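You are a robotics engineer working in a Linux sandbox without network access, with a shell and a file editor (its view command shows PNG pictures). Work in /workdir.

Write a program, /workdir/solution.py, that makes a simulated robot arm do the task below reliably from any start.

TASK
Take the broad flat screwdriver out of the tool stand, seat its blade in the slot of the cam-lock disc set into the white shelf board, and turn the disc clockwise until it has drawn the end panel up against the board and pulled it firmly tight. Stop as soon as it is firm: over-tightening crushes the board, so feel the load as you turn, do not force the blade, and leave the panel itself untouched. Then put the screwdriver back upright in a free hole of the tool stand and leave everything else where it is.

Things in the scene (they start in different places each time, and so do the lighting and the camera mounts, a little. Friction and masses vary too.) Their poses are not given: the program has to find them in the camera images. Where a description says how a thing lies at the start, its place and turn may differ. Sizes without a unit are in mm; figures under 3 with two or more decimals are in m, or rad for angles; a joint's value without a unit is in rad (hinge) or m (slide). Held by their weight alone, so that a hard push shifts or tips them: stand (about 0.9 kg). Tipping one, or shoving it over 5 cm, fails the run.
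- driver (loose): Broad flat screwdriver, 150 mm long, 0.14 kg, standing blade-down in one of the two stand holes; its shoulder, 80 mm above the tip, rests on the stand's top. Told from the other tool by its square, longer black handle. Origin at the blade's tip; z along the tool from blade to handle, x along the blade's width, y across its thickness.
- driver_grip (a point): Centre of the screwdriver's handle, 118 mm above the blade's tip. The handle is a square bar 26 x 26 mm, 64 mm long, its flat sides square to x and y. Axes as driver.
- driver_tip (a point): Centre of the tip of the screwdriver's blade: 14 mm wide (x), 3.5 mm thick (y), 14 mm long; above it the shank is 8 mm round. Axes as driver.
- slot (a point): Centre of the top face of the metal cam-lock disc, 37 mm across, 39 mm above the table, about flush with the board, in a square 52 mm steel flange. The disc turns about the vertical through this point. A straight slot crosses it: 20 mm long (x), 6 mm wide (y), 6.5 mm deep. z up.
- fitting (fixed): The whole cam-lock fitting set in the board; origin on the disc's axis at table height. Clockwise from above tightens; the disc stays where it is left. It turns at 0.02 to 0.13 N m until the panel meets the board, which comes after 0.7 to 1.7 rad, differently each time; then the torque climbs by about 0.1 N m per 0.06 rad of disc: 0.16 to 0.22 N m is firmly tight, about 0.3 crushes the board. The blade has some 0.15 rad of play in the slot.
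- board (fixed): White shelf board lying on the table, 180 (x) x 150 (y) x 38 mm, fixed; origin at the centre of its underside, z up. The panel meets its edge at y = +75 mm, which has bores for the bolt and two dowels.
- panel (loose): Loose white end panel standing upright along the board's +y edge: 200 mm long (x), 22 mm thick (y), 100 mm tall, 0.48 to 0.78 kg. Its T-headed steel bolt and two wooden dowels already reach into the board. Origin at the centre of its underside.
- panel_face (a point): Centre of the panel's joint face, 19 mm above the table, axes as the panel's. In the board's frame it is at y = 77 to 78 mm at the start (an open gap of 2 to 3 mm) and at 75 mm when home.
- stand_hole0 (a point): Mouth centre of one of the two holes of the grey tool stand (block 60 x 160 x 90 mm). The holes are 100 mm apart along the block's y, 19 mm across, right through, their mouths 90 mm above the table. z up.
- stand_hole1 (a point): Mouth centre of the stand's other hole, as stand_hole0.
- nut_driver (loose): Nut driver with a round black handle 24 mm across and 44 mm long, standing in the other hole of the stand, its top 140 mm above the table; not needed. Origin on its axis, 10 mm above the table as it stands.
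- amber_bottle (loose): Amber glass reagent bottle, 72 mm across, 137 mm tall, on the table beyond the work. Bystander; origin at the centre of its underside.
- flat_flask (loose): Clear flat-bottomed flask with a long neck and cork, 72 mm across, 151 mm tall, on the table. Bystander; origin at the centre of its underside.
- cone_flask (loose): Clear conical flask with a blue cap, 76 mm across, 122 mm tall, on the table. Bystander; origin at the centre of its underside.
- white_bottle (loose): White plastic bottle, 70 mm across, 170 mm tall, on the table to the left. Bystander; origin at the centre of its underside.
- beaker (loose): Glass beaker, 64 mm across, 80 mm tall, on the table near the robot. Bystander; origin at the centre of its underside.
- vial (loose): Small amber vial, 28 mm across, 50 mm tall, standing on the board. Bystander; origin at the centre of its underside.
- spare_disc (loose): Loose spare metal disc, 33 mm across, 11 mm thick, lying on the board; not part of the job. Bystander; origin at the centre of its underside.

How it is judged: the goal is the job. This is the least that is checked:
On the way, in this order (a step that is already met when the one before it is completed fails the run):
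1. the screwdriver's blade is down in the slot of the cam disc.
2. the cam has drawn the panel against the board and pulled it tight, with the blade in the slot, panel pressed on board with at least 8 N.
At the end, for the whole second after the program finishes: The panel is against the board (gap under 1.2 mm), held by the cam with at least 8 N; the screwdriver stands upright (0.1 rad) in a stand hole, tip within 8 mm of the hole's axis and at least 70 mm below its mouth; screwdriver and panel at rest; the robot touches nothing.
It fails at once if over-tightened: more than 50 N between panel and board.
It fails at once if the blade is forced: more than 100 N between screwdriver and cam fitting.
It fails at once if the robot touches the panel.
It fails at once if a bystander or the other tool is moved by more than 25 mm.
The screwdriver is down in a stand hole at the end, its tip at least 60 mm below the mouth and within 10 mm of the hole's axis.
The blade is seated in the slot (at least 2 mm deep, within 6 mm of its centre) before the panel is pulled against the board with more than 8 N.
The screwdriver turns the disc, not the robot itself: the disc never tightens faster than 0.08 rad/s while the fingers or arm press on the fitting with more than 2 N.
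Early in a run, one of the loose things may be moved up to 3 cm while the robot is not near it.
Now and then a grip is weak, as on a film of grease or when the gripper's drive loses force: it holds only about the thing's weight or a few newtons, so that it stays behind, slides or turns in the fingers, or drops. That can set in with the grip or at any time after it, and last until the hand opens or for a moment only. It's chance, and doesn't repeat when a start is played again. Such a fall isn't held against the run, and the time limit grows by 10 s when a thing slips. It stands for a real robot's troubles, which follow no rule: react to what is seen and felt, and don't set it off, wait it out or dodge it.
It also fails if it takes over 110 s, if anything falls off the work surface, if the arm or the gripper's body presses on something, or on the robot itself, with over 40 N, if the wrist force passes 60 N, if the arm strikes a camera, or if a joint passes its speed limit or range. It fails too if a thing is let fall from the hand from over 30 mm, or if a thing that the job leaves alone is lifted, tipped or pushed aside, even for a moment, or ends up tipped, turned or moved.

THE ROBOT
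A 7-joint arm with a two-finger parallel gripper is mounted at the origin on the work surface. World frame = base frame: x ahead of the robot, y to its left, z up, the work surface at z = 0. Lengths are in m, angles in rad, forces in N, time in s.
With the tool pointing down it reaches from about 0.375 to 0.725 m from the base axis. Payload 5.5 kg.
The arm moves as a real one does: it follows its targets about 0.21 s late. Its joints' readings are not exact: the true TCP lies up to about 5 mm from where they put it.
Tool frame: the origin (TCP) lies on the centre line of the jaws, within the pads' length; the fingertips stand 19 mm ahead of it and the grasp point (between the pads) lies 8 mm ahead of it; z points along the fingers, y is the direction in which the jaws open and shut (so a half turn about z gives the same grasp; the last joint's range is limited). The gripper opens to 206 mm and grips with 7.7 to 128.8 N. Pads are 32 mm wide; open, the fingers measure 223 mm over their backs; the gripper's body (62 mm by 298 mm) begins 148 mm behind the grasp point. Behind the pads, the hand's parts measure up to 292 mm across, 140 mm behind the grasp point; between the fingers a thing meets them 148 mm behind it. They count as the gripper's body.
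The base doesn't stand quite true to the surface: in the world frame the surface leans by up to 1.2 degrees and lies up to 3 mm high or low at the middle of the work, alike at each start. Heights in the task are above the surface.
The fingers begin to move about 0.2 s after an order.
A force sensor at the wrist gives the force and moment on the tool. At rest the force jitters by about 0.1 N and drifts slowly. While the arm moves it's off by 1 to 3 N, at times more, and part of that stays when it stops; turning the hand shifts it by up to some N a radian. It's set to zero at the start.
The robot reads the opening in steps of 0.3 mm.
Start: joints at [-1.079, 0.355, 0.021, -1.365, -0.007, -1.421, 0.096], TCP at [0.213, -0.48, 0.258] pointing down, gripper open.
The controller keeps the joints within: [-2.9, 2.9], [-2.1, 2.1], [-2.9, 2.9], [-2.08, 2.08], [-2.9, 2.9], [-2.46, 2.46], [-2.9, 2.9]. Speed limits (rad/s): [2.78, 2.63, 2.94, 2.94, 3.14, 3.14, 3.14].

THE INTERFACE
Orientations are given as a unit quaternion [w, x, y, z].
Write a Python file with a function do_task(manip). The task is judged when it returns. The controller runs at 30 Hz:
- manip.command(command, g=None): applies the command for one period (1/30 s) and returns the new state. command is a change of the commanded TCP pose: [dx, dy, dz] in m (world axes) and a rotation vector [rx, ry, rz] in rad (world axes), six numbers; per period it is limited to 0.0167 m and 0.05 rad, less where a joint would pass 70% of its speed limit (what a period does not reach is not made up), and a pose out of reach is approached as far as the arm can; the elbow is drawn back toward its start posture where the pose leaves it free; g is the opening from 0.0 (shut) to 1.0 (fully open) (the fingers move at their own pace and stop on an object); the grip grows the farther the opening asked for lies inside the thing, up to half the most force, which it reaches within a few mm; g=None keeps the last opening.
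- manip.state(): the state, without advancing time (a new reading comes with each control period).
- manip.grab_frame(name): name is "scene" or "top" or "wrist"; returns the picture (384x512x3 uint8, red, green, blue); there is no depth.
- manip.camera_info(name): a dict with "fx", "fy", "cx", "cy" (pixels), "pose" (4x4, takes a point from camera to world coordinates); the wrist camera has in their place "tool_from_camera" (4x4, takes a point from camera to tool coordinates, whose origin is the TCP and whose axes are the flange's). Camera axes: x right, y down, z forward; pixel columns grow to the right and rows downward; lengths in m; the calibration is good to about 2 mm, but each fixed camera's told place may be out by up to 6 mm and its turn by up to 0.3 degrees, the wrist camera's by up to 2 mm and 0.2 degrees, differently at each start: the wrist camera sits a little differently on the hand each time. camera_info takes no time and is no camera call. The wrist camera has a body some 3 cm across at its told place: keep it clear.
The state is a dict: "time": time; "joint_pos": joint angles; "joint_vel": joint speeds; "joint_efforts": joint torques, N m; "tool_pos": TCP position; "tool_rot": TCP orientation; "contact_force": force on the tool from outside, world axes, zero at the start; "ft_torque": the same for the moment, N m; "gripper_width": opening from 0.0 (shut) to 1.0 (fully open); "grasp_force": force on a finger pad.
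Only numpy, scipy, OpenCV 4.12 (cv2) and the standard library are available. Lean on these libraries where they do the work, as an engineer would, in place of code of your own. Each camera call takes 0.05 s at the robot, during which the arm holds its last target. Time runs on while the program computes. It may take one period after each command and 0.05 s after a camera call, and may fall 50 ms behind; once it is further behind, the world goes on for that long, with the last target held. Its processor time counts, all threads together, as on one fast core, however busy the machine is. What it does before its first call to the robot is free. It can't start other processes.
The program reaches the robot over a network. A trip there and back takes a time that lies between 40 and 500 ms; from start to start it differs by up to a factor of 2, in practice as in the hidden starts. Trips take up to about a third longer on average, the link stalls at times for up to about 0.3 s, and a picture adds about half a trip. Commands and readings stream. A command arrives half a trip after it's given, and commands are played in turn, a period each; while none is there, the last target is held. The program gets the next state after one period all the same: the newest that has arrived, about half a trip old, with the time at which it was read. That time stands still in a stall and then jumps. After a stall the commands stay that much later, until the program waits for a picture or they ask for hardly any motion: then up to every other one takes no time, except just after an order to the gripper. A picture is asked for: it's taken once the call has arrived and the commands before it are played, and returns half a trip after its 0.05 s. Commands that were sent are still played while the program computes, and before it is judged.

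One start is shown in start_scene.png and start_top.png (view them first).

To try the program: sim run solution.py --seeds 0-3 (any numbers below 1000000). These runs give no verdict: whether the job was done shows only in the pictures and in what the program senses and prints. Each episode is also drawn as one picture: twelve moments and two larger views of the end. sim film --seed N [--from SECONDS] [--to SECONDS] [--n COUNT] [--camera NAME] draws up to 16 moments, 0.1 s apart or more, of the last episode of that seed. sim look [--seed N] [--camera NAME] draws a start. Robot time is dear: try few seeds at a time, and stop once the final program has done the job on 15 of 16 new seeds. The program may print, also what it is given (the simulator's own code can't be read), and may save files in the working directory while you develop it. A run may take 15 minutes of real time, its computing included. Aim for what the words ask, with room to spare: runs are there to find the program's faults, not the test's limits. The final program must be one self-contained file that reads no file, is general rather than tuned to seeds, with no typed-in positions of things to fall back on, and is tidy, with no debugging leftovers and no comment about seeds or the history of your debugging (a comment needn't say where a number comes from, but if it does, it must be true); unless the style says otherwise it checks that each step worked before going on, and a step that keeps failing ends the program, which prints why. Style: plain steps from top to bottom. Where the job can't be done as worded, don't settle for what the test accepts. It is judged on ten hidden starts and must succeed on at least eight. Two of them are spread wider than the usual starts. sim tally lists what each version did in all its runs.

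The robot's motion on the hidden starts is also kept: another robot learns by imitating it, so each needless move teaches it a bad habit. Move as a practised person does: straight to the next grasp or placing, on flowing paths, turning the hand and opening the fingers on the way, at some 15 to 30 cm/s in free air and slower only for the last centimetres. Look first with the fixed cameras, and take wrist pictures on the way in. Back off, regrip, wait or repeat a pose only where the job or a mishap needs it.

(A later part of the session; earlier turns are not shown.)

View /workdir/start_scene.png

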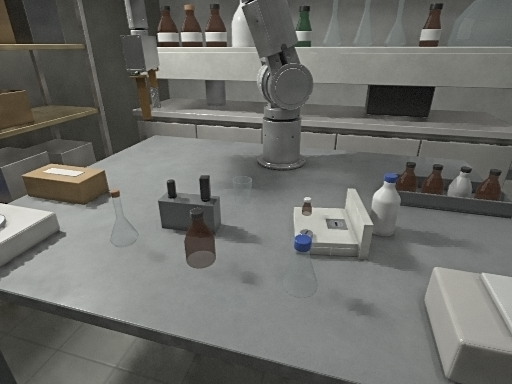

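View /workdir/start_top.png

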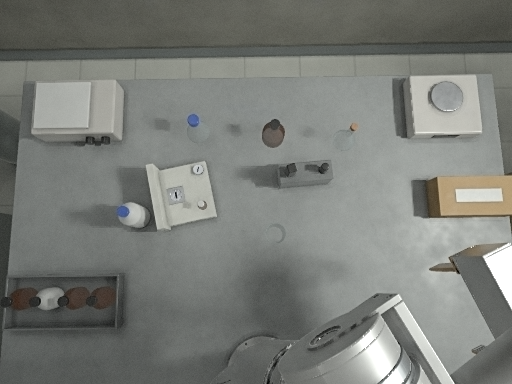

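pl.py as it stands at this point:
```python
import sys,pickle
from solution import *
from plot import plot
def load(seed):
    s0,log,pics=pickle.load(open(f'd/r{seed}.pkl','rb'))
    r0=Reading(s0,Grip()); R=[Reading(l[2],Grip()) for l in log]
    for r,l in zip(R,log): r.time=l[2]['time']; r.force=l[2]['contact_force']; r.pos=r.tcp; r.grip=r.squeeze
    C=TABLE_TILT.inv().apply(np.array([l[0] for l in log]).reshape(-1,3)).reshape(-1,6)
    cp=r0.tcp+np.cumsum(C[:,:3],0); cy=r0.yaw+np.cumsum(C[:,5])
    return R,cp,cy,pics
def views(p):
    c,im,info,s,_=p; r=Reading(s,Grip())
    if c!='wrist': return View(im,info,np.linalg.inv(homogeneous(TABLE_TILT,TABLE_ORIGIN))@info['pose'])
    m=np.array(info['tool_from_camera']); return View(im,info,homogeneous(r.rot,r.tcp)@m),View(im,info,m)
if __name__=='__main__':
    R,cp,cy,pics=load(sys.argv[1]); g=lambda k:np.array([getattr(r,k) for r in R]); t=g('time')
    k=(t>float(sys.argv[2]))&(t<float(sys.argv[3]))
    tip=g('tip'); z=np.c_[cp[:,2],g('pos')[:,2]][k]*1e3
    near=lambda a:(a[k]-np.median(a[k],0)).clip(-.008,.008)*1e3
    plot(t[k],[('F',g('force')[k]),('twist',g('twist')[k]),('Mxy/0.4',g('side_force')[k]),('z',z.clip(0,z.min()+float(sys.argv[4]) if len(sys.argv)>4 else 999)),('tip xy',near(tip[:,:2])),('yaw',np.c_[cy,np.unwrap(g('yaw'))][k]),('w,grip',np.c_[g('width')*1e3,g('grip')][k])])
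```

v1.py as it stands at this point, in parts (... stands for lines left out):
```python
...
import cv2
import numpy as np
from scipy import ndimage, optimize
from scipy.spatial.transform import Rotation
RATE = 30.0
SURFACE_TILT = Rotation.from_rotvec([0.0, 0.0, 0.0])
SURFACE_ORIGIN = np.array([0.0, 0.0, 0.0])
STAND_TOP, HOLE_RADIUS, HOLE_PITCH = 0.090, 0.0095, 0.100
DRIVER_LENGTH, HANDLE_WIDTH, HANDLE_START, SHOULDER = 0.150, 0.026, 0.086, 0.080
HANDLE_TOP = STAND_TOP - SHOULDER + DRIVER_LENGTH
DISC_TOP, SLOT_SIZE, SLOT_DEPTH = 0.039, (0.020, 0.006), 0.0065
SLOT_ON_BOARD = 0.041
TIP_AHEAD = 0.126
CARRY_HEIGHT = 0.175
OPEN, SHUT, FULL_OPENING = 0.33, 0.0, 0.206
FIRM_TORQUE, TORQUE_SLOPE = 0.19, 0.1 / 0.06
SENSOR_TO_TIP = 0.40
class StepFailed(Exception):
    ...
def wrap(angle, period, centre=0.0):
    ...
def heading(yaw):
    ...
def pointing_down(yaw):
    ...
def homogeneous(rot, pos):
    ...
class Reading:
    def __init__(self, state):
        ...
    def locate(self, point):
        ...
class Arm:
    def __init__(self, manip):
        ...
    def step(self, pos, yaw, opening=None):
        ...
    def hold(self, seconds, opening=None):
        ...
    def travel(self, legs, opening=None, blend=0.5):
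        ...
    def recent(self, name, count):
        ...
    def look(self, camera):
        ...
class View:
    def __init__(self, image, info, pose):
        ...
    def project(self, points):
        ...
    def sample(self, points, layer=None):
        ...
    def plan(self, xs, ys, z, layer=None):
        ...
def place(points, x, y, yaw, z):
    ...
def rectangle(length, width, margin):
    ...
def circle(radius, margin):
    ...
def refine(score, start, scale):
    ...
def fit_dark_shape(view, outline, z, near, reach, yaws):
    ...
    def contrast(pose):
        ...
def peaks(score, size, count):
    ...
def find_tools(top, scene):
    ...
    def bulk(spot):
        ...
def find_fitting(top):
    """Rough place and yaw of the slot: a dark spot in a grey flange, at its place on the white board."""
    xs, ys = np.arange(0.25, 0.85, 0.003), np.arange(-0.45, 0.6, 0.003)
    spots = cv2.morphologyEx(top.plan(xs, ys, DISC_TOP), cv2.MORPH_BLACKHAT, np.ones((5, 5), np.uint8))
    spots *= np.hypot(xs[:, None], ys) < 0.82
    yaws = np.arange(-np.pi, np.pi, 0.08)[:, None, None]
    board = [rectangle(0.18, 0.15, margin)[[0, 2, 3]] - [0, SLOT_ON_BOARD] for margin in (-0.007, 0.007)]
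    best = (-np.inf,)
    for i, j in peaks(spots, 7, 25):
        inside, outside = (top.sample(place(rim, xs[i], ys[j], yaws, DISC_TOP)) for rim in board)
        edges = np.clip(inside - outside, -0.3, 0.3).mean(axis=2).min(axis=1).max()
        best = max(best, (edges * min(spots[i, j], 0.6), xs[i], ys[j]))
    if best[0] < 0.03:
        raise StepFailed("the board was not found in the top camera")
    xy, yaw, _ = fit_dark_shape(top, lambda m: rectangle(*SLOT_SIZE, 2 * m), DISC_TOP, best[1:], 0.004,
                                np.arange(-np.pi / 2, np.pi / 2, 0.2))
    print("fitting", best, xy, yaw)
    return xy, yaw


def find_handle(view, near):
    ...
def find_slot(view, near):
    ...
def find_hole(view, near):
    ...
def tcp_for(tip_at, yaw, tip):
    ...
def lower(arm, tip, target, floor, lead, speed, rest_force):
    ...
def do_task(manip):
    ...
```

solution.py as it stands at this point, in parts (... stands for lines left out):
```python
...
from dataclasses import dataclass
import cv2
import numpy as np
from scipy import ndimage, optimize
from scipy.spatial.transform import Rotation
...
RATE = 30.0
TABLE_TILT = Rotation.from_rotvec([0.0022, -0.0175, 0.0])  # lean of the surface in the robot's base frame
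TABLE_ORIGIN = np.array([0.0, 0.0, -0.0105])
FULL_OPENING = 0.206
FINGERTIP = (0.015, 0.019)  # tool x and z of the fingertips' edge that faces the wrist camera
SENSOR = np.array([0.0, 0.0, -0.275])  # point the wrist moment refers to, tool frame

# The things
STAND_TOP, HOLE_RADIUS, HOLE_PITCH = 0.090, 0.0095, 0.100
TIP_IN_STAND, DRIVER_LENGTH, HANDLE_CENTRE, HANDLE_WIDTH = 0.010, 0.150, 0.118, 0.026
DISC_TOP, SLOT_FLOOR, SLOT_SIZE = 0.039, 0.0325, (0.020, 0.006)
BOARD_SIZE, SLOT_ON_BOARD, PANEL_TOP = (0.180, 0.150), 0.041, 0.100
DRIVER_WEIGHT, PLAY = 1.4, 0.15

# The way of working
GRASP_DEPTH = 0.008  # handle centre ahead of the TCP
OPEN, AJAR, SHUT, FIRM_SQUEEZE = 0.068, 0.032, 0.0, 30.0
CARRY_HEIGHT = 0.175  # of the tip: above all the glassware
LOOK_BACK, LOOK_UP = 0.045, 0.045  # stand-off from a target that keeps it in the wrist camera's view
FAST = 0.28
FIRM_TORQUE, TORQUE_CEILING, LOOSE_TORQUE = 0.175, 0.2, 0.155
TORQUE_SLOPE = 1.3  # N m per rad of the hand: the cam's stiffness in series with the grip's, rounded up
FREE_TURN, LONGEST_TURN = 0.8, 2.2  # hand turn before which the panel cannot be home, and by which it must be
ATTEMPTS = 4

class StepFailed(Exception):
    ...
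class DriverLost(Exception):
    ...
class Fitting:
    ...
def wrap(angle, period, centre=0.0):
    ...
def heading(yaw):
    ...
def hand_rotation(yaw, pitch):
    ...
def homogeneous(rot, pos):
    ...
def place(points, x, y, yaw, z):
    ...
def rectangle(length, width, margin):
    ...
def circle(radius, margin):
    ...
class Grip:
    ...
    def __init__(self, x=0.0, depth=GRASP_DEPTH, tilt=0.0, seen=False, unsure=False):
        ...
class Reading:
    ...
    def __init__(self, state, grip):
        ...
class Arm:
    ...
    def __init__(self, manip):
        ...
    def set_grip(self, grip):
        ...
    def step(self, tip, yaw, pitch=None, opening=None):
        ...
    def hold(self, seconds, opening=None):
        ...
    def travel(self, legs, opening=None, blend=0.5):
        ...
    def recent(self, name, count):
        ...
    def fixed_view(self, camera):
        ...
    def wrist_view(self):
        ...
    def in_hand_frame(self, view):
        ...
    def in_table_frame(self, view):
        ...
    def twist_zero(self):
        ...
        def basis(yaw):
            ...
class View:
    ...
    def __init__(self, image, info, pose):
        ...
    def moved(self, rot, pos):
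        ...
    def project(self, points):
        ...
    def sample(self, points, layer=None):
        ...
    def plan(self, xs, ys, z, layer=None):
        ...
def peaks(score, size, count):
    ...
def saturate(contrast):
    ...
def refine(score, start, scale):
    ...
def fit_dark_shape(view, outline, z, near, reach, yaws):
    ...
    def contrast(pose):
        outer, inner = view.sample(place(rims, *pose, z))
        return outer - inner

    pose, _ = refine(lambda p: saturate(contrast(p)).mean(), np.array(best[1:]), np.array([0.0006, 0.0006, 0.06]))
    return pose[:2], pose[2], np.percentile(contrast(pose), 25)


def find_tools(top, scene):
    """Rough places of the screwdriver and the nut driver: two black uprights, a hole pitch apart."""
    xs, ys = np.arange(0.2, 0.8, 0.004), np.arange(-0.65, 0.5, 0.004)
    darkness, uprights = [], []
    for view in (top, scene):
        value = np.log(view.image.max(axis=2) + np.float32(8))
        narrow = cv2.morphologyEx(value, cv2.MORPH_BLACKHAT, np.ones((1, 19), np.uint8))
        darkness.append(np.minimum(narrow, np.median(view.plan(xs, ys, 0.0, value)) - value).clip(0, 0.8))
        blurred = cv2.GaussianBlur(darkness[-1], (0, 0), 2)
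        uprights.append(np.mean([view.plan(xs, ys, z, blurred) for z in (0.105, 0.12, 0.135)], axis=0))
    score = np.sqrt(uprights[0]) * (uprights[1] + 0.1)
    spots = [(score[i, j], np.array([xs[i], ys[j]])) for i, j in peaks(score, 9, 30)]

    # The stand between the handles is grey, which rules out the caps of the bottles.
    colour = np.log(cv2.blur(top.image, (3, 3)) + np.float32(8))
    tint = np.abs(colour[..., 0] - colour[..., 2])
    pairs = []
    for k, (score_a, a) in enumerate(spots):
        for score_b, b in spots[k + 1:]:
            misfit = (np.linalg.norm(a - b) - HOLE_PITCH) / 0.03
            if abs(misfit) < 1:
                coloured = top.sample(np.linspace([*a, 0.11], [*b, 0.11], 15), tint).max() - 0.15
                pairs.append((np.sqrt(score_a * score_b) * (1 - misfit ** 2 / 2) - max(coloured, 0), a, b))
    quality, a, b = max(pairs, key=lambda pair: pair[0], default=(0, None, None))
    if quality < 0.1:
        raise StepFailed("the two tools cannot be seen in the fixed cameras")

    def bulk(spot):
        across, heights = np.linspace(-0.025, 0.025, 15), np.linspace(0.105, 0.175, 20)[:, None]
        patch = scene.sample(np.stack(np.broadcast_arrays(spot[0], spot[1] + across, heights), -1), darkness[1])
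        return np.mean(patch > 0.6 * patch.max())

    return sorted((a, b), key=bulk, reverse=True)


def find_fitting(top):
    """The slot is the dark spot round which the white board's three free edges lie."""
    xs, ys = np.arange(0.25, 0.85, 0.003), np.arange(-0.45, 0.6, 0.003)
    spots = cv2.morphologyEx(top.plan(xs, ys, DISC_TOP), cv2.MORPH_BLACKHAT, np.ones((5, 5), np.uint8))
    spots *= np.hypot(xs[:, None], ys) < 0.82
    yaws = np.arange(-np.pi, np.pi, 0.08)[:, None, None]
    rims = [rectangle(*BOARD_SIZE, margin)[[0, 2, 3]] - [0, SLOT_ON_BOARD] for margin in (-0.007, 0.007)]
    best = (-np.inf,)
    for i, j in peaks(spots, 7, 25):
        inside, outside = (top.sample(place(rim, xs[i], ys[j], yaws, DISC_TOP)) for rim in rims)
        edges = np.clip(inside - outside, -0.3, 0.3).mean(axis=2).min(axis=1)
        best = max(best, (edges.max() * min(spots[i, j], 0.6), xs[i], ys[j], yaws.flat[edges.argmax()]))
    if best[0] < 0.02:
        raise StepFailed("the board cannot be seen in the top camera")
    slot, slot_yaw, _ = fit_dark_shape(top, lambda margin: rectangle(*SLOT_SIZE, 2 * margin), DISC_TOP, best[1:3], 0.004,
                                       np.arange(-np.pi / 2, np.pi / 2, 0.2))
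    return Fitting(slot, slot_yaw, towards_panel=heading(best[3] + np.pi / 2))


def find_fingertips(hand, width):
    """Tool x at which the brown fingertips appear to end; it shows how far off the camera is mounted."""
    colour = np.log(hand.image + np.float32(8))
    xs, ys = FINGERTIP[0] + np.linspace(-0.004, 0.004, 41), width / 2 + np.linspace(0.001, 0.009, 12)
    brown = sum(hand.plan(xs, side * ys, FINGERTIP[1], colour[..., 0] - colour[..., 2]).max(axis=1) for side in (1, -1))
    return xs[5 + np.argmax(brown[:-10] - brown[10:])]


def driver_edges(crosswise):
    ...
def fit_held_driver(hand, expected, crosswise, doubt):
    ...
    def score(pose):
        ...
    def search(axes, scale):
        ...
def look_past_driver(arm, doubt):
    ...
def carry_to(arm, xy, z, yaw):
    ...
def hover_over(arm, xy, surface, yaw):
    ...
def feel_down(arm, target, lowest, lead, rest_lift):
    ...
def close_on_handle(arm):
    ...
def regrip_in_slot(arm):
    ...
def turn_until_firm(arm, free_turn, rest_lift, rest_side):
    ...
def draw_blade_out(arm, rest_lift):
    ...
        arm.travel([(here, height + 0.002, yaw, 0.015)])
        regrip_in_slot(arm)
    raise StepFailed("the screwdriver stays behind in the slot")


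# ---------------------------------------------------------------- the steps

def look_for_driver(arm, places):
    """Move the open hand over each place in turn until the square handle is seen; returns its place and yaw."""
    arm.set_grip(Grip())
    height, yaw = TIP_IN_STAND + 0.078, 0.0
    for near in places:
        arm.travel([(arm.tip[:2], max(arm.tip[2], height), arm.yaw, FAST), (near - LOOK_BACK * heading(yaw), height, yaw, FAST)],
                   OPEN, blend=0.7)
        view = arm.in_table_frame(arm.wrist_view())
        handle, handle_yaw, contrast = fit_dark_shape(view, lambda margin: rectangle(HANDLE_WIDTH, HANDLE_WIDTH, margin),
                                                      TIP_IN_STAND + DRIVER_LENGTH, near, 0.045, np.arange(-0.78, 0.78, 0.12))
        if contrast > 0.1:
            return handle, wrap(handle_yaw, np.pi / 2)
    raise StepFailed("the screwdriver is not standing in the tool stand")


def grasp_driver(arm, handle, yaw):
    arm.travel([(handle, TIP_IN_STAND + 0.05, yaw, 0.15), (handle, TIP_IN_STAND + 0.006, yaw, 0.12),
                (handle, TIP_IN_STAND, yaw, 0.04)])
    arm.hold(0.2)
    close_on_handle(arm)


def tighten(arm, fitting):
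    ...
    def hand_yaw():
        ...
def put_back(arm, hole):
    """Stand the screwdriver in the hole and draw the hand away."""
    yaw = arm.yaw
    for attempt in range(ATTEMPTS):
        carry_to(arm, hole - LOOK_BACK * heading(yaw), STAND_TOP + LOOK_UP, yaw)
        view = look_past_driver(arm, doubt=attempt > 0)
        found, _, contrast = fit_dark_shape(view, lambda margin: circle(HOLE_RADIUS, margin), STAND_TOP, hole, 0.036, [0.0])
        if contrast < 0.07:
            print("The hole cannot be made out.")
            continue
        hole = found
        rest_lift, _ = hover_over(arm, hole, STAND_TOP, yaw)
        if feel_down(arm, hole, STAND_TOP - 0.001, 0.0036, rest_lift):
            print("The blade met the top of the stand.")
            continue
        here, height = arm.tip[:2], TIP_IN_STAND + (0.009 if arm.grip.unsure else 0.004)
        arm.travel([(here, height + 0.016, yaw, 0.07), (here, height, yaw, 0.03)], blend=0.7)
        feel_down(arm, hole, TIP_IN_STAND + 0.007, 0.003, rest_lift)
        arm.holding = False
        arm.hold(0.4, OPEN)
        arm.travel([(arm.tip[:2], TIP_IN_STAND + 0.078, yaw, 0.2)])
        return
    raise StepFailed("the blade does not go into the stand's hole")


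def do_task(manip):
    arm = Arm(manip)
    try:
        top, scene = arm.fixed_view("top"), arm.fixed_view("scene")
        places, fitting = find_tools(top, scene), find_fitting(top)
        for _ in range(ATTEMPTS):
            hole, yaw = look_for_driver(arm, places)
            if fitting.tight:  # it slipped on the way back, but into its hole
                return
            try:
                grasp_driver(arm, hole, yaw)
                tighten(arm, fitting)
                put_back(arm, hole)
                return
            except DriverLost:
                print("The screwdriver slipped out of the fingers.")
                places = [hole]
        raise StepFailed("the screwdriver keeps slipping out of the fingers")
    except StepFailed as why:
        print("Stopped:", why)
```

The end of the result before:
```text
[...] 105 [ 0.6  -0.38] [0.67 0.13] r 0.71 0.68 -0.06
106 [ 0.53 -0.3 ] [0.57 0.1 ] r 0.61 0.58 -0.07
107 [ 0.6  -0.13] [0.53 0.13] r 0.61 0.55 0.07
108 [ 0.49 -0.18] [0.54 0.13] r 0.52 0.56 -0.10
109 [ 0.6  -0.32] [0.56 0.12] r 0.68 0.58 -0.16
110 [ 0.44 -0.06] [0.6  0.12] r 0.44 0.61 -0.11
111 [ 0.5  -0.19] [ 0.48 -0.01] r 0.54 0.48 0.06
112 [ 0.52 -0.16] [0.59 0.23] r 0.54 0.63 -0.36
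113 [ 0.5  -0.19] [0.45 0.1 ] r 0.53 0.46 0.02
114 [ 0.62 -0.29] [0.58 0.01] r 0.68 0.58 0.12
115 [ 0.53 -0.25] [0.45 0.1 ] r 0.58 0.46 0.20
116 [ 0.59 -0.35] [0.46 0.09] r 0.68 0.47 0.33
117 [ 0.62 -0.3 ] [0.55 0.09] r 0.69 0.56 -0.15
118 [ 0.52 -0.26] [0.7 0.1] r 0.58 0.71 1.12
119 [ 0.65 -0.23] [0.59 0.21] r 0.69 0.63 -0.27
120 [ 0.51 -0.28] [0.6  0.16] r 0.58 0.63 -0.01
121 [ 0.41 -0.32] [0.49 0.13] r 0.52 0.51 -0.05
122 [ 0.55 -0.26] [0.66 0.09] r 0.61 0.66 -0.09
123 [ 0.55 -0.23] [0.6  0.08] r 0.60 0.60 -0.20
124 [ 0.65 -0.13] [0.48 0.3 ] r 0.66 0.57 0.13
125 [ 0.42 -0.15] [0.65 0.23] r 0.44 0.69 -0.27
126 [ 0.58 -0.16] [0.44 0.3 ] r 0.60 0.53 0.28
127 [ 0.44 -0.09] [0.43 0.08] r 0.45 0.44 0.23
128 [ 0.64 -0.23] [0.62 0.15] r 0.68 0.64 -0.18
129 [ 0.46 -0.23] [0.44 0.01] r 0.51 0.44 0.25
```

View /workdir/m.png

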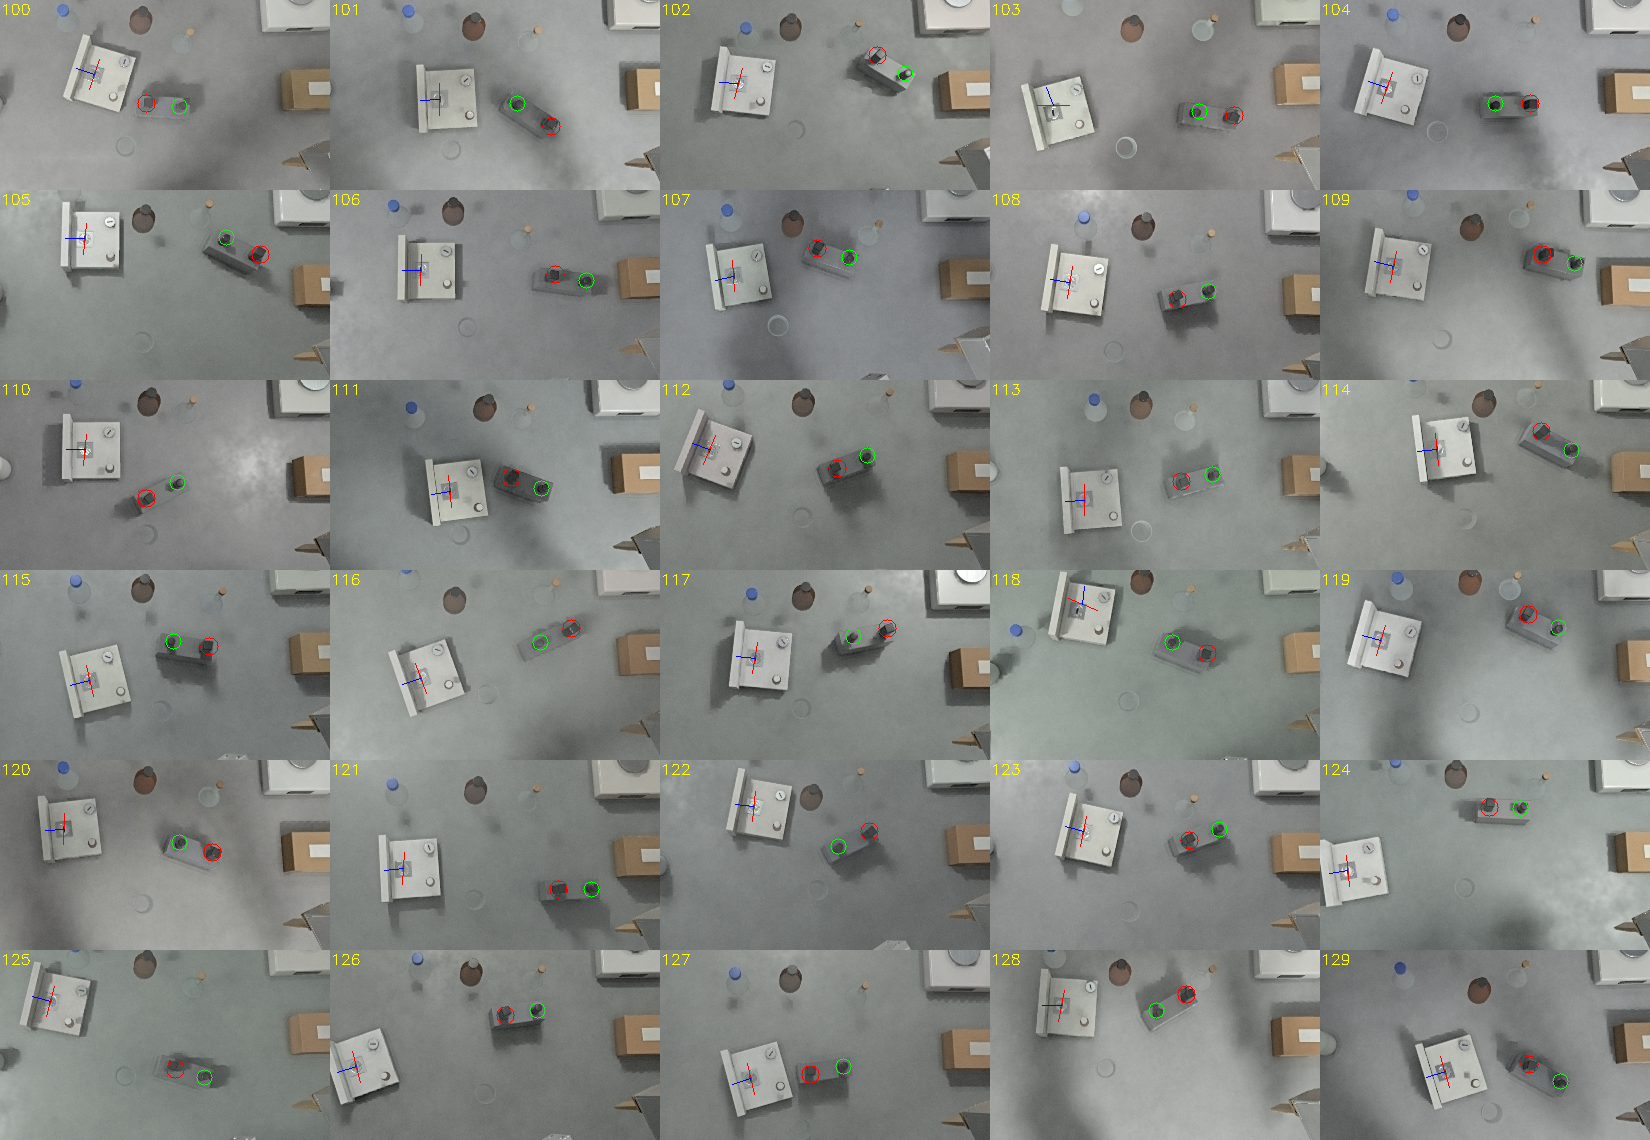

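```bash
cd /workdir; cat > t13.py <<'E'
import pickle,glob
from solution import *
out=[]
for s in list(range(12))+list(range(100,130)):
    d=pickle.load(open(f'd/s{s}.pkl','rb'))
    top=View(*d['top'],np.linalg.inv(homogeneous(TABLE_TILT,TABLE_ORIGIN))@d['top'][1]['pose'])
    xs, ys = np.arange(0.25, 0.85, 0.003), np.arange(-0.45, 0.6, 0.003)
    spots = cv2.morphologyEx(top.plan(xs, ys, DISC_TOP), cv2.MORPH_BLACKHAT, np.ones((5, 5), np.uint8))
    spots *= np.hypot(xs[:, None], ys) < 0.82
    yaws = np.arange(-np.pi, np.pi, 0.08)[:, None, None]
    rims = [rectangle(*BOARD_SIZE, margin)[[0, 2, 3]] - [0, SLOT_ON_BOARD] for margin in (-0.005, 0.005)]
    fl=[rectangle(.052,.052,m)[[0,2,3]] for m in (.004,-.004)]
    c=[]
    for n,(i, j) in enumerate(peaks(spots, 7, 40)):
        inside, outside = (top.sample(place(rim, xs[i], ys[j], yaws, DISC_TOP)) for rim in rims)
        e = np.clip(inside - outside, -0.3, 0.3).mean(axis=2).min(axis=1)
        c.append((e.max()*spots[i,j],e.max(),spots[i,j],n,xs[i],ys[j],yaws.flat[e.argmax()]))
    c.sort(reverse=True); r=[q for q in c if np.hypot(q[4]-c[0][4],q[5]-c[0][5])>.012][0]
    print(s,np.round(c[0],2),'rival',np.round(r,2),'ratio %.1f'%(c[0][0]/max(r[0],1e-3)))
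E
python3 t13.py
```

```text
0 [ 0.11  0.23  0.48 14.    0.62  0.05 -1.94] rival [ 0.09  0.06  1.52  0.    0.6   0.08 -0.42] ratio 1.2
1 [0.36 0.26 1.35 0.   0.58 0.3  0.3 ] rival [ 0.06  0.21  0.31 23.    0.62  0.29 -1.3 ] ratio 5.5
2 [ 0.41  0.17  2.43  0.    0.45  0.01 -0.26] rival [ 0.03  0.05  0.56 15.    0.35  0.    1.5 ] ratio 13.6
3 [0.22 0.13 1.71 0.   0.57 0.13 0.06] rival [2.0e-02 6.0e-02 2.8e-01 3.0e+01 5.6e-01 1.7e-01 1.4e-01] ratio 12.0
4 [ 0.13  0.1   1.3   0.    0.67  0.06 -0.18] rival [0.02 0.04 0.46 6.   0.58 0.08 1.26] ratio 6.4
5 [ 0.24  0.18  1.31  0.    0.61  0.11 -0.1 ] rival [ 0.07  0.06  1.02  1.    0.25  0.51 -1.94] ratio 3.6
6 [ 0.1   0.1   0.96  0.    0.59  0.17 -0.18] rival [ 0.03  0.08  0.32 10.    0.6   0.21 -0.18] ratio 3.9
7 [ 0.38  0.26  1.44  0.    0.61  0.13 -0.18] rival [ 0.02  0.03  0.7   2.    0.67  0.04 -1.38] ratio 17.1
8 [0.21 0.13 1.69 0.   0.52 0.11 0.3 ] rival [2.0e-02 7.0e-02 2.9e-01 2.4e+01 4.4e-01 7.0e-02 1.9e+00] ratio 10.1
9 [0.24 0.17 1.46 0.   0.62 0.16 0.14] rival [ 0.03  0.09  0.38 29.    0.63  0.05 -2.98] ratio 7.2
10 [ 0.03  0.03  0.99  0.    0.5   0.19 -0.42] rival [ 0.02  0.04  0.48  8.    0.26  0.57 -1.22] ratio 1.8
11 [ 0.2   0.12  1.59  0.    0.51  0.07 -0.26] rival [ 0.02  0.02  0.77  2.    0.25  0.57 -1.06] ratio 10.2
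100 [ 0.03  0.08  0.35 16.    0.57  0.07  1.02] rival [ 0.03  0.04  0.75  0.    0.58  0.06 -0.5 ] ratio 1.0
101 [0.34 0.14 2.44 0.   0.48 0.05 0.06] rival [ 0.02  0.03  0.49  6.    0.5   0.09 -0.1 ] ratio 20.8
102 [ 0.21  0.17  1.22  0.    0.57  0.12 -0.1 ] rival [ 0.03  0.05  0.68  6.    0.6  -0.41  0.86] ratio 6.7
103 [ 0.08  0.05  1.67  0.    0.45  0.18 -1.06] rival [ 0.06  0.15  0.41  9.    0.47  0.17 -1.22] ratio 1.3
104 [ 0.3   0.14  2.12  0.    0.54  0.16 -0.34] rival [ 2.0e-02  6.0e-02  3.2e-01  2.3e+01  5.2e-01  1.4e-01 -2.1e+00] ratio 15.9
105 [ 0.04  0.04  1.07  0.    0.67  0.13 -1.22] rival [ 0.04  0.05  0.78  1.    0.71  0.05 -1.14] ratio 1.2
106 [ 0.11  0.07  1.65  0.    0.57  0.1  -0.18] rival [ 0.05  0.13  0.36 25.    0.6   0.08 -1.46] ratio 2.3
107 [ 0.06  0.04  1.58  0.    0.54  0.13 -1.06] rival [0.04 0.05 0.77 2.   0.5  0.17 0.7 ] ratio 1.7
108 [0.05 0.04 1.14 0.   0.54 0.13 1.18] rival [0.03 0.04 0.69 5.   0.54 0.18 0.14] ratio 1.7
109 [ 0.11  0.06  1.87  0.    0.57  0.12 -0.26] rival [ 0.02  0.02  1.3   1.    0.58 -0.44 -1.14] ratio 5.1
110 [ 0.34  0.18  1.84  0.    0.6   0.13 -0.02] rival [ 0.05  0.07  0.73  2.    0.28  0.55 -2.02] ratio 7.0
111 [ 0.22  0.11  1.93  0.    0.48 -0.01  0.14] rival [0.06 0.09 0.63 7.   0.48 0.03 0.06] ratio 3.8
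112 [ 0.66  0.3   2.2   0.    0.59  0.23 -0.34] rival [ 0.04  0.1   0.4  17.    0.59  0.27 -0.26] ratio 16.8
113 [0.13 0.12 1.05 0.   0.45 0.1  0.14] rival [2.00e-02 8.00e-02 2.10e-01 3.20e+01 4.30e-01 1.00e-01 1.42e+00] ratio 8.0
114 [ 0.17  0.09  1.87  0.    0.59  0.01 -0.02] rival [ 0.06  0.08  0.77  2.    0.59  0.05 -0.02] ratio 2.6
115 [0.08 0.1  0.8  2.   0.45 0.1  0.06] rival [ 0.03  0.04  0.9   0.    0.52  0.05 -2.02] ratio 2.4
116 [0.19 0.16 1.19 0.   0.47 0.09 0.3 ] rival [ 0.03  0.11  0.29 25.    0.49  0.09 -1.14] ratio 5.8
117 [ 0.18  0.08  2.15  0.    0.56  0.09 -0.18] rival [ 0.03  0.04  0.65  8.    0.25  0.51 -2.42] ratio 6.7
118 [ 0.05  0.05  1.05  0.    0.68  0.12 -1.38] rival [ 0.05  0.11  0.41 22.    0.7   0.11 -1.62] ratio 1.2
119 [ 0.25  0.13  1.96  0.    0.59  0.21 -0.26] rival [ 0.02  0.05  0.4  18.    0.62  0.23  0.3 ] ratio 11.6
120 [0.19 0.12 1.58 0.   0.6  0.17 0.06] rival [ 2.0e-02  7.0e-02  2.9e-01  2.9e+01  6.3e-01  1.6e-01 -1.3e+00] ratio 9.0
121 [ 0.07  0.07  1.01  0.    0.5   0.13 -1.22] rival [ 0.06  0.26  0.25 36.    0.47  0.11  1.58] ratio 1.0
122 [ 0.15  0.15  0.99  0.    0.66  0.09 -0.18] rival [ 0.04  0.07  0.55  3.    0.68 -0.01 -2.66] ratio 4.2
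123 [ 0.18  0.14  1.32  0.    0.6   0.08 -0.26] rival [ 0.03  0.09  0.37 23.    0.62  0.12 -0.34] ratio 5.2
124 [0.3  0.19 1.57 0.   0.49 0.31 0.06] rival [ 2.00e-02  8.00e-02  2.80e-01  2.90e+01  4.80e-01  2.80e-01 -3.14e+00] ratio 13.1
125 [ 0.23  0.25  0.92  2.    0.65  0.23 -0.26] rival [ 0.03  0.03  0.98  1.    0.25  0.59 -0.5 ] ratio 8.2
126 [0.25 0.17 1.51 0.   0.44 0.3  0.3 ] rival [ 0.02  0.04  0.54  9.    0.25  0.51 -1.7 ] ratio 10.9
127 [0.11 0.1  1.08 0.   0.43 0.08 0.14] rival [ 0.02  0.05  0.43 13.    0.25  0.6  -1.7 ] ratio 5.3
128 [ 0.14  0.09  1.45  0.    0.63  0.15 -0.18] rival [0.02 0.03 0.71 2.   0.57 0.09 1.98] ratio 5.9
129 [0.27 0.12 2.3  0.   0.44 0.01 0.38] rival [ 0.04  0.05  0.82  3.    0.4  -0.07  1.74] ratio 6.5
```

```bash
cd /workdir; sed -i 's/(-0.005, 0.005)/(-0.008, 0.018)/; s/np.round(c\[0\],2)/np.round(c[0],2).tolist()/; s/np.round(r,2)/np.round(r,2).tolist()/' t13.py; python3 t13.py
```

```text
0 [0.39, 0.25, 1.52, 0.0, 0.6, 0.08, -0.34] rival [0.09, 0.19, 0.48, 14.0, 0.62, 0.05, -1.86] ratio 4.2
1 [0.41, 0.3, 1.35, 0.0, 0.58, 0.3, 0.3] rival [0.08, 0.25, 0.31, 23.0, 0.62, 0.29, -1.3] ratio 5.1
2 [0.55, 0.23, 2.43, 0.0, 0.45, 0.01, -0.26] rival [0.05, 0.12, 0.45, 32.0, 0.42, -0.1, 2.86] ratio 10.3
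3 [0.39, 0.23, 1.71, 0.0, 0.57, 0.13, 0.06] rival [0.03, 0.12, 0.26, 35.0, 0.59, 0.02, -2.9] ratio 12.1
4 [0.2, 0.15, 1.3, 0.0, 0.67, 0.06, -0.34] rival [0.04, 0.05, 0.78, 1.0, 0.72, -0.02, -0.34] ratio 4.8
5 [0.38, 0.29, 1.31, 0.0, 0.61, 0.11, -0.1] rival [0.08, 0.24, 0.33, 36.0, 0.64, 0.09, -1.7] ratio 4.8
6 [0.27, 0.28, 0.96, 0.0, 0.59, 0.17, -0.1] rival [0.04, 0.06, 0.66, 1.0, 0.62, 0.08, 1.66] ratio 7.0
7 [0.41, 0.28, 1.44, 0.0, 0.61, 0.13, -0.18] rival [0.07, 0.11, 0.63, 4.0, 0.6, 0.01, 3.1] ratio 5.8
8 [0.43, 0.25, 1.69, 0.0, 0.52, 0.11, 0.22] rival [0.03, 0.13, 0.24, 38.0, 0.29, 0.56, -1.54] ratio 14.4
9 [0.35, 0.24, 1.46, 0.0, 0.62, 0.16, 0.14] rival [0.06, 0.15, 0.38, 29.0, 0.63, 0.05, -2.98] ratio 6.3
10 [0.06, 0.23, 0.26, 38.0, 0.48, 0.19, 1.26] rival [0.06, 0.11, 0.54, 4.0, 0.46, 0.08, 2.7] ratio 1.0
11 [0.35, 0.22, 1.59, 0.0, 0.51, 0.07, -0.34] rival [0.05, 0.07, 0.78, 1.0, 0.44, 0.01, 2.3] ratio 7.0
100 [0.15, 0.2, 0.75, 0.0, 0.58, 0.06, -0.34] rival [0.04, 0.1, 0.35, 16.0, 0.57, 0.07, 1.02] ratio 4.2
101 [0.56, 0.23, 2.44, 0.0, 0.48, 0.05, 0.06] rival [0.02, 0.09, 0.25, 26.0, 0.48, 0.03, 0.46] ratio 24.4
102 [0.32, 0.26, 1.22, 0.0, 0.57, 0.12, -0.1] rival [0.07, 0.08, 0.91, 2.0, 0.58, -0.42, 1.5] ratio 4.6
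103 [0.16, 0.1, 1.67, 0.0, 0.45, 0.18, 0.22] rival [0.11, 0.26, 0.41, 9.0, 0.47, 0.17, -1.3] ratio 1.5
104 [0.44, 0.21, 2.12, 0.0, 0.54, 0.16, -0.34] rival [0.06, 0.16, 0.36, 20.0, 0.54, 0.18, -0.34] ratio 7.6
105 [0.1, 0.29, 0.33, 33.0, 0.67, 0.15, -0.02] rival [0.08, 0.08, 1.07, 0.0, 0.67, 0.13, -0.26] ratio 1.2
106 [0.34, 0.2, 1.65, 0.0, 0.57, 0.1, -0.02] rival [0.06, 0.17, 0.36, 25.0, 0.6, 0.08, -1.62] ratio 5.4
107 [0.17, 0.11, 1.58, 0.0, 0.54, 0.13, 0.22] rival [0.06, 0.07, 0.77, 2.0, 0.5, 0.17, 0.54] ratio 3.0
108 [0.25, 0.22, 1.14, 0.0, 0.54, 0.13, -0.1] rival [0.09, 0.13, 0.69, 5.0, 0.54, 0.18, -0.02] ratio 2.9
109 [0.16, 0.09, 1.87, 0.0, 0.57, 0.12, -0.34] rival [0.04, 0.03, 1.3, 1.0, 0.58, -0.44, 1.42] ratio 4.3
110 [0.54, 0.29, 1.84, 0.0, 0.6, 0.13, -0.02] rival [0.09, 0.13, 0.73, 2.0, 0.28, 0.55, -1.62] ratio 5.9
111 [0.45, 0.23, 1.93, 0.0, 0.48, -0.01, 0.14] rival [0.04, 0.06, 0.63, 9.0, 0.45, 0.03, 0.46] ratio 11.7
112 [0.55, 0.25, 2.2, 0.0, 0.59, 0.23, -0.34] rival [0.07, 0.18, 0.36, 19.0, 0.54, 0.12, 2.78] ratio 8.4
113 [0.26, 0.24, 1.05, 0.0, 0.45, 0.1, 0.06] rival [0.03, 0.12, 0.21, 32.0, 0.43, 0.1, 1.42] ratio 10.1
114 [0.54, 0.29, 1.87, 0.0, 0.59, 0.01, 0.14] rival [0.09, 0.22, 0.42, 24.0, 0.6, -0.1, -2.82] ratio 5.9
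115 [0.16, 0.2, 0.8, 2.0, 0.45, 0.1, 0.22] rival [0.04, 0.08, 0.45, 14.0, 0.42, -0.01, 1.18] ratio 4.5
116 [0.23, 0.19, 1.19, 0.0, 0.47, 0.09, 0.3] rival [0.05, 0.18, 0.29, 25.0, 0.49, 0.09, -1.22] ratio 4.2
117 [0.45, 0.21, 2.15, 0.0, 0.56, 0.09, -0.1] rival [0.05, 0.07, 0.64, 9.0, 0.59, 0.02, -2.26] ratio 9.7
118 [0.1, 0.23, 0.41, 22.0, 0.7, 0.11, -1.78] rival [0.09, 0.08, 1.05, 0.0, 0.68, 0.12, -1.38] ratio 1.1
119 [0.55, 0.28, 1.96, 0.0, 0.59, 0.21, -0.26] rival [0.05, 0.14, 0.4, 18.0, 0.62, 0.23, -0.58] ratio 10.2
120 [0.34, 0.22, 1.58, 0.0, 0.6, 0.17, 0.06] rival [0.06, 0.2, 0.29, 29.0, 0.63, 0.16, -1.3] ratio 5.9
121 [0.23, 0.23, 1.01, 0.0, 0.5, 0.13, 0.06] rival [0.06, 0.25, 0.25, 36.0, 0.47, 0.11, 1.66] ratio 3.7
122 [0.28, 0.28, 0.99, 0.0, 0.66, 0.09, -0.18] rival [0.09, 0.12, 0.78, 1.0, 0.6, 0.02, 1.66] ratio 3.0
123 [0.32, 0.25, 1.32, 0.0, 0.6, 0.08, -0.18] rival [0.08, 0.18, 0.42, 17.0, 0.57, -0.03, 2.86] ratio 4.2
124 [0.44, 0.28, 1.57, 0.0, 0.49, 0.31, 0.14] rival [0.04, 0.12, 0.3, 23.0, 0.5, 0.33, -0.18] ratio 12.4
125 [0.21, 0.22, 0.92, 2.0, 0.65, 0.23, -0.18] rival [0.03, 0.12, 0.22, 31.0, 0.67, 0.2, -1.7] ratio 7.7
126 [0.42, 0.28, 1.51, 0.0, 0.44, 0.3, 0.3] rival [0.03, 0.06, 0.52, 11.0, 0.49, 0.23, -2.1] ratio 14.4
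127 [0.3, 0.28, 1.08, 0.0, 0.43, 0.08, 0.3] rival [0.04, 0.06, 0.71, 1.0, 0.41, 0.0, 2.46] ratio 6.9
128 [0.14, 0.1, 1.45, 0.0, 0.63, 0.15, -0.02] rival [0.03, 0.04, 0.71, 2.0, 0.57, 0.09, 2.22] ratio 4.4
129 [0.59, 0.26, 2.3, 0.0, 0.44, 0.01, 0.3] rival [0.04, 0.05, 0.85, 2.0, 0.42, -0.08, 1.42] ratio 13.2
```

```bash
cd /workdir; python3 - <<'E'
import pickle
from solution import *
ims=[]
for s,c,a in [(10,(.501,.19),-.26),(105,(.672,.13),-.02),(118,(.68,.12),-.2),(103,(.45,.18),.3),(109,(.565,.12),-.2),(128,(.625,.15),-.05)]:
    d=pickle.load(open(f'd/s{s}.pkl','rb'))
    top=View(*d['top'],np.linalg.inv(homogeneous(TABLE_TILT,TABLE_ORIGIN))@d['top'][1]['pose'])
    u=np.arange(.17,-.17,-.0007); im=top.plan(c[0]+u,c[1]+u-.03,.039,top.image)
    for m in (-.008,.018):
        for p in place(rectangle(*BOARD_SIZE,m)[[0,2,3]]-[0,.041],0,0.03,a,0).reshape(-1,3): cv2.circle(im,(int((.17-p[1])/.0007),int((.17-p[0])/.0007)),2,(255,0,0))
    ims.append(im)
cv2.imwrite('m.png',np.vstack([np.hstack(ims[:3]),np.hstack(ims[3:])])[...,::-1])
E
```

View /workdir/m.png

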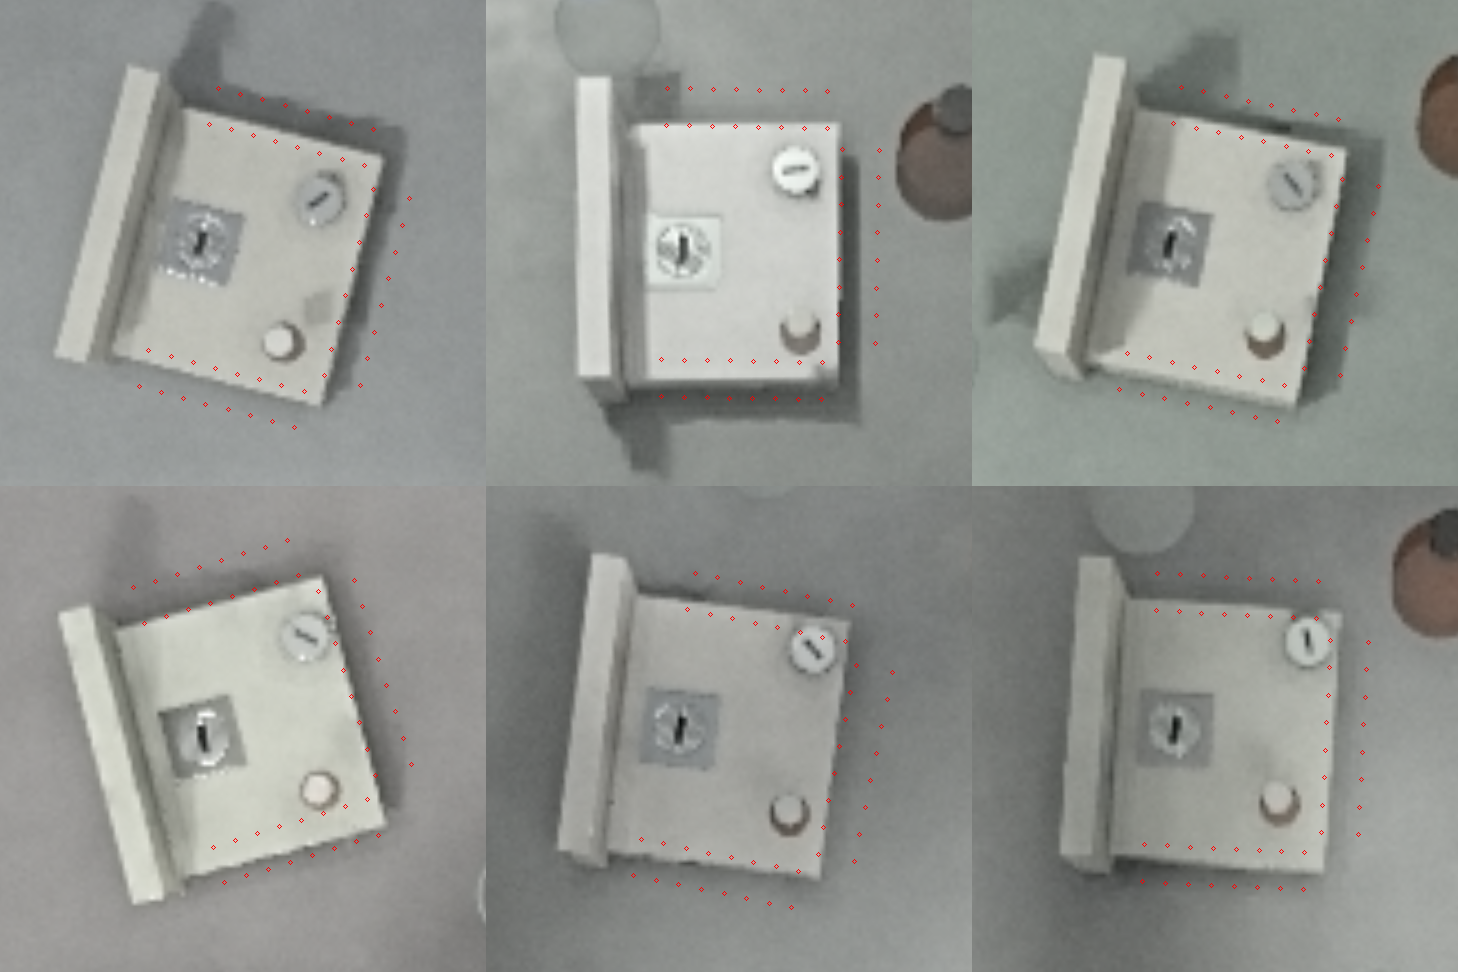

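```bash
cd /workdir; python3 - <<'E'
s=open('/workdir/solution.py').read()
def rep(a,b):
    global s
    assert s.count(a)==1,a
    s=s.replace(a,b)
rep("0.041, 0.100","0.035, 0.100"); rep("(-0.007, 0.007)]","(-0.01, 0.018)]"); rep("edges.max() * min(spots[i, j], 0.6)","edges.max() * spots[i, j]"); rep("best[0] < 0.02","best[0] < 0.03")
a=s.index("def look_for_driver"); b=s.index("def grasp_driver")
s=s[:a]+'''def look_for_driver(arm, near):
    """Move the open hand to where it sees the square handle from straight above; returns the handle's place and yaw."""
    arm.set_grip(Grip())
    for _ in range(ATTEMPTS):
        arm.travel([(arm.tip[:2], max(arm.tip[2], CLEAR_OF_HANDLE), arm.yaw, FAST),
                    (near - LOOK_BACK * heading(0.0), CLEAR_OF_HANDLE, 0.0, FAST)], OPEN, blend=0.7)
        view = arm.in_table_frame(arm.wrist_view())
        found = find_handle(view, near, 0.045)
        if found:
            return found
        found = find_handle(view, near, 0.13)
        if not found:
            break
        near = found[0]
    raise StepFailed("the screwdriver is not standing in the tool stand")


'''+s[b:]
rep('''def find_fingertips(''','''def find_handle(view, near, reach):
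    """Place and yaw of the square top of the screwdriver standing in the stand, or None."""
    handle, yaw, contrast = fit_dark_shape(view, lambda margin: rectangle(HANDLE_WIDTH, HANDLE_WIDTH, margin),
                                           TIP_IN_STAND + DRIVER_LENGTH, near, reach, np.arange(-0.78, 0.78, 0.12))
    return (handle, wrap(yaw, np.pi / 2)) if contrast > 0.1 else None


def find_fingertips(''')
rep("LOOK_BACK, LOOK_UP =","CLEAR_OF_HANDLE = 0.088  # tip height at which the empty hand passes over the standing tools\nLOOK_BACK, LOOK_UP =")
rep('''        arm.travel([(arm.tip[:2], TIP_IN_STAND + 0.078, yaw, 0.2)])
        return
''','''        arm.set_grip(Grip())
        arm.travel([(arm.tip[:2], CLEAR_OF_HANDLE, yaw, 0.2)])
        if not find_handle(arm.in_table_frame(arm.wrist_view()), hole, 0.012):
            raise StepFailed("after letting go, the screwdriver is not seen standing in its hole")
        print("The screwdriver is back in the stand.")
        return
''')
rep("places, fitting = find_tools(top, scene), find_fitting(top)","hole, fitting = find_driver(top, scene), find_fitting(top)")
rep("look_for_driver(arm, places)","look_for_driver(arm, hole)")
rep("                places = [hole]\n","")
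rep("def find_tools(top, scene):","def find_driver(top, scene):")
rep("Rough places of the screwdriver and the nut driver: two black uprights, a hole pitch apart.","Rough place of the screwdriver: the bulkier of two black uprights that stand a hole pitch apart.")
rep("return sorted((a, b), key=bulk, reverse=True)","return max((a, b), key=bulk)")
open('/workdir/solution.py','w').write(s)
E
sed -i 's/(-0.008, 0.018)/(-0.01, 0.018)/' t13.py; python3 t13.py | awk '{print $1,$8,$NF}' | tr '\n' ';'; cat > t14.py <<'E'
from pl import *
import time
for s in range(5,21):
    R,cp,cy,pics=load(s); w=[p for p in pics if p[0]=='wrist']; v,_=views(w[1] if w[0][-1]==w[1][-1] else w[0])
    a=find_driver(views(pics[0]),views(pics[1])); h=find_handle(v,a,.045); t=time.process_time()
    print(s,[None if (r:=find_handle(v,a+[0,dy],.13)) is None else round(float(np.linalg.norm(r[0]-h[0])),3) for dy in(-.1,.1)],'%.2f'%(time.process_time()-t))
E
python3 t14.py
```

```text
0 -0.18] 4.2;1 0.3] 5.3;2 -0.42] 7.6;3 -0.1] 9.5;4 -0.34] 10.3;5 -0.02] 5.4;6 -0.18] 7.2;7 -0.26] 7.3;8 0.3] 18.1;9 0.06] 6.4;10 -0.18] 3.5;11 -0.18] 7.8;100 -0.34] 4.5;101 0.14] 22.4;102 -0.02] 4.9;103 0.22] 4.1;104 -0.34] 13.2;105 -0.02] 3.3;106 -0.02] 3.6;107 0.22] 7.0;108 -0.02] 4.8;109 -0.1] 10.7;110 -0.02] 5.8;111 0.14] 9.9;112 -0.42] 13.2;113 0.14] 9.3;114 0.14] 5.1;115 0.22] 4.8;116 0.3] 4.7;117 -0.18] 19.9;118 -0.18] 3.1;119 -0.26] 11.2;120 0.22] 7.9;121 -0.02] 3.9;122 -0.26] 5.1;123 -0.18] 4.7;124 0.06] 5.3;125 -0.18] 6.6;126 0.22] 9.9;127 0.14] 12.2;128 -0.02] 8.3;129 0.3] 10.5;5 [0.0, 0.0] 0.08
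6 [0.0, 0.0] 0.08
7 [0.0, 0.0] 0.08
8 [0.0, 0.0] 0.08
9 [0.0, 0.0] 0.09
10 [0.0, 0.0] 0.09
11 [0.0, 0.0] 0.08
12 [0.0, 0.0] 0.09
13 [0.0, 0.0] 0.09
14 [0.0, 0.0] 0.08
15 [0.0, 0.0] 0.07
16 [0.0, 0.0] 0.09
17 [0.0, 0.0] 0.09
18 [0.0, 0.0] 0.08
19 [0.0, 0.0] 0.09
20 [0.0, 0.0] 0.09
```

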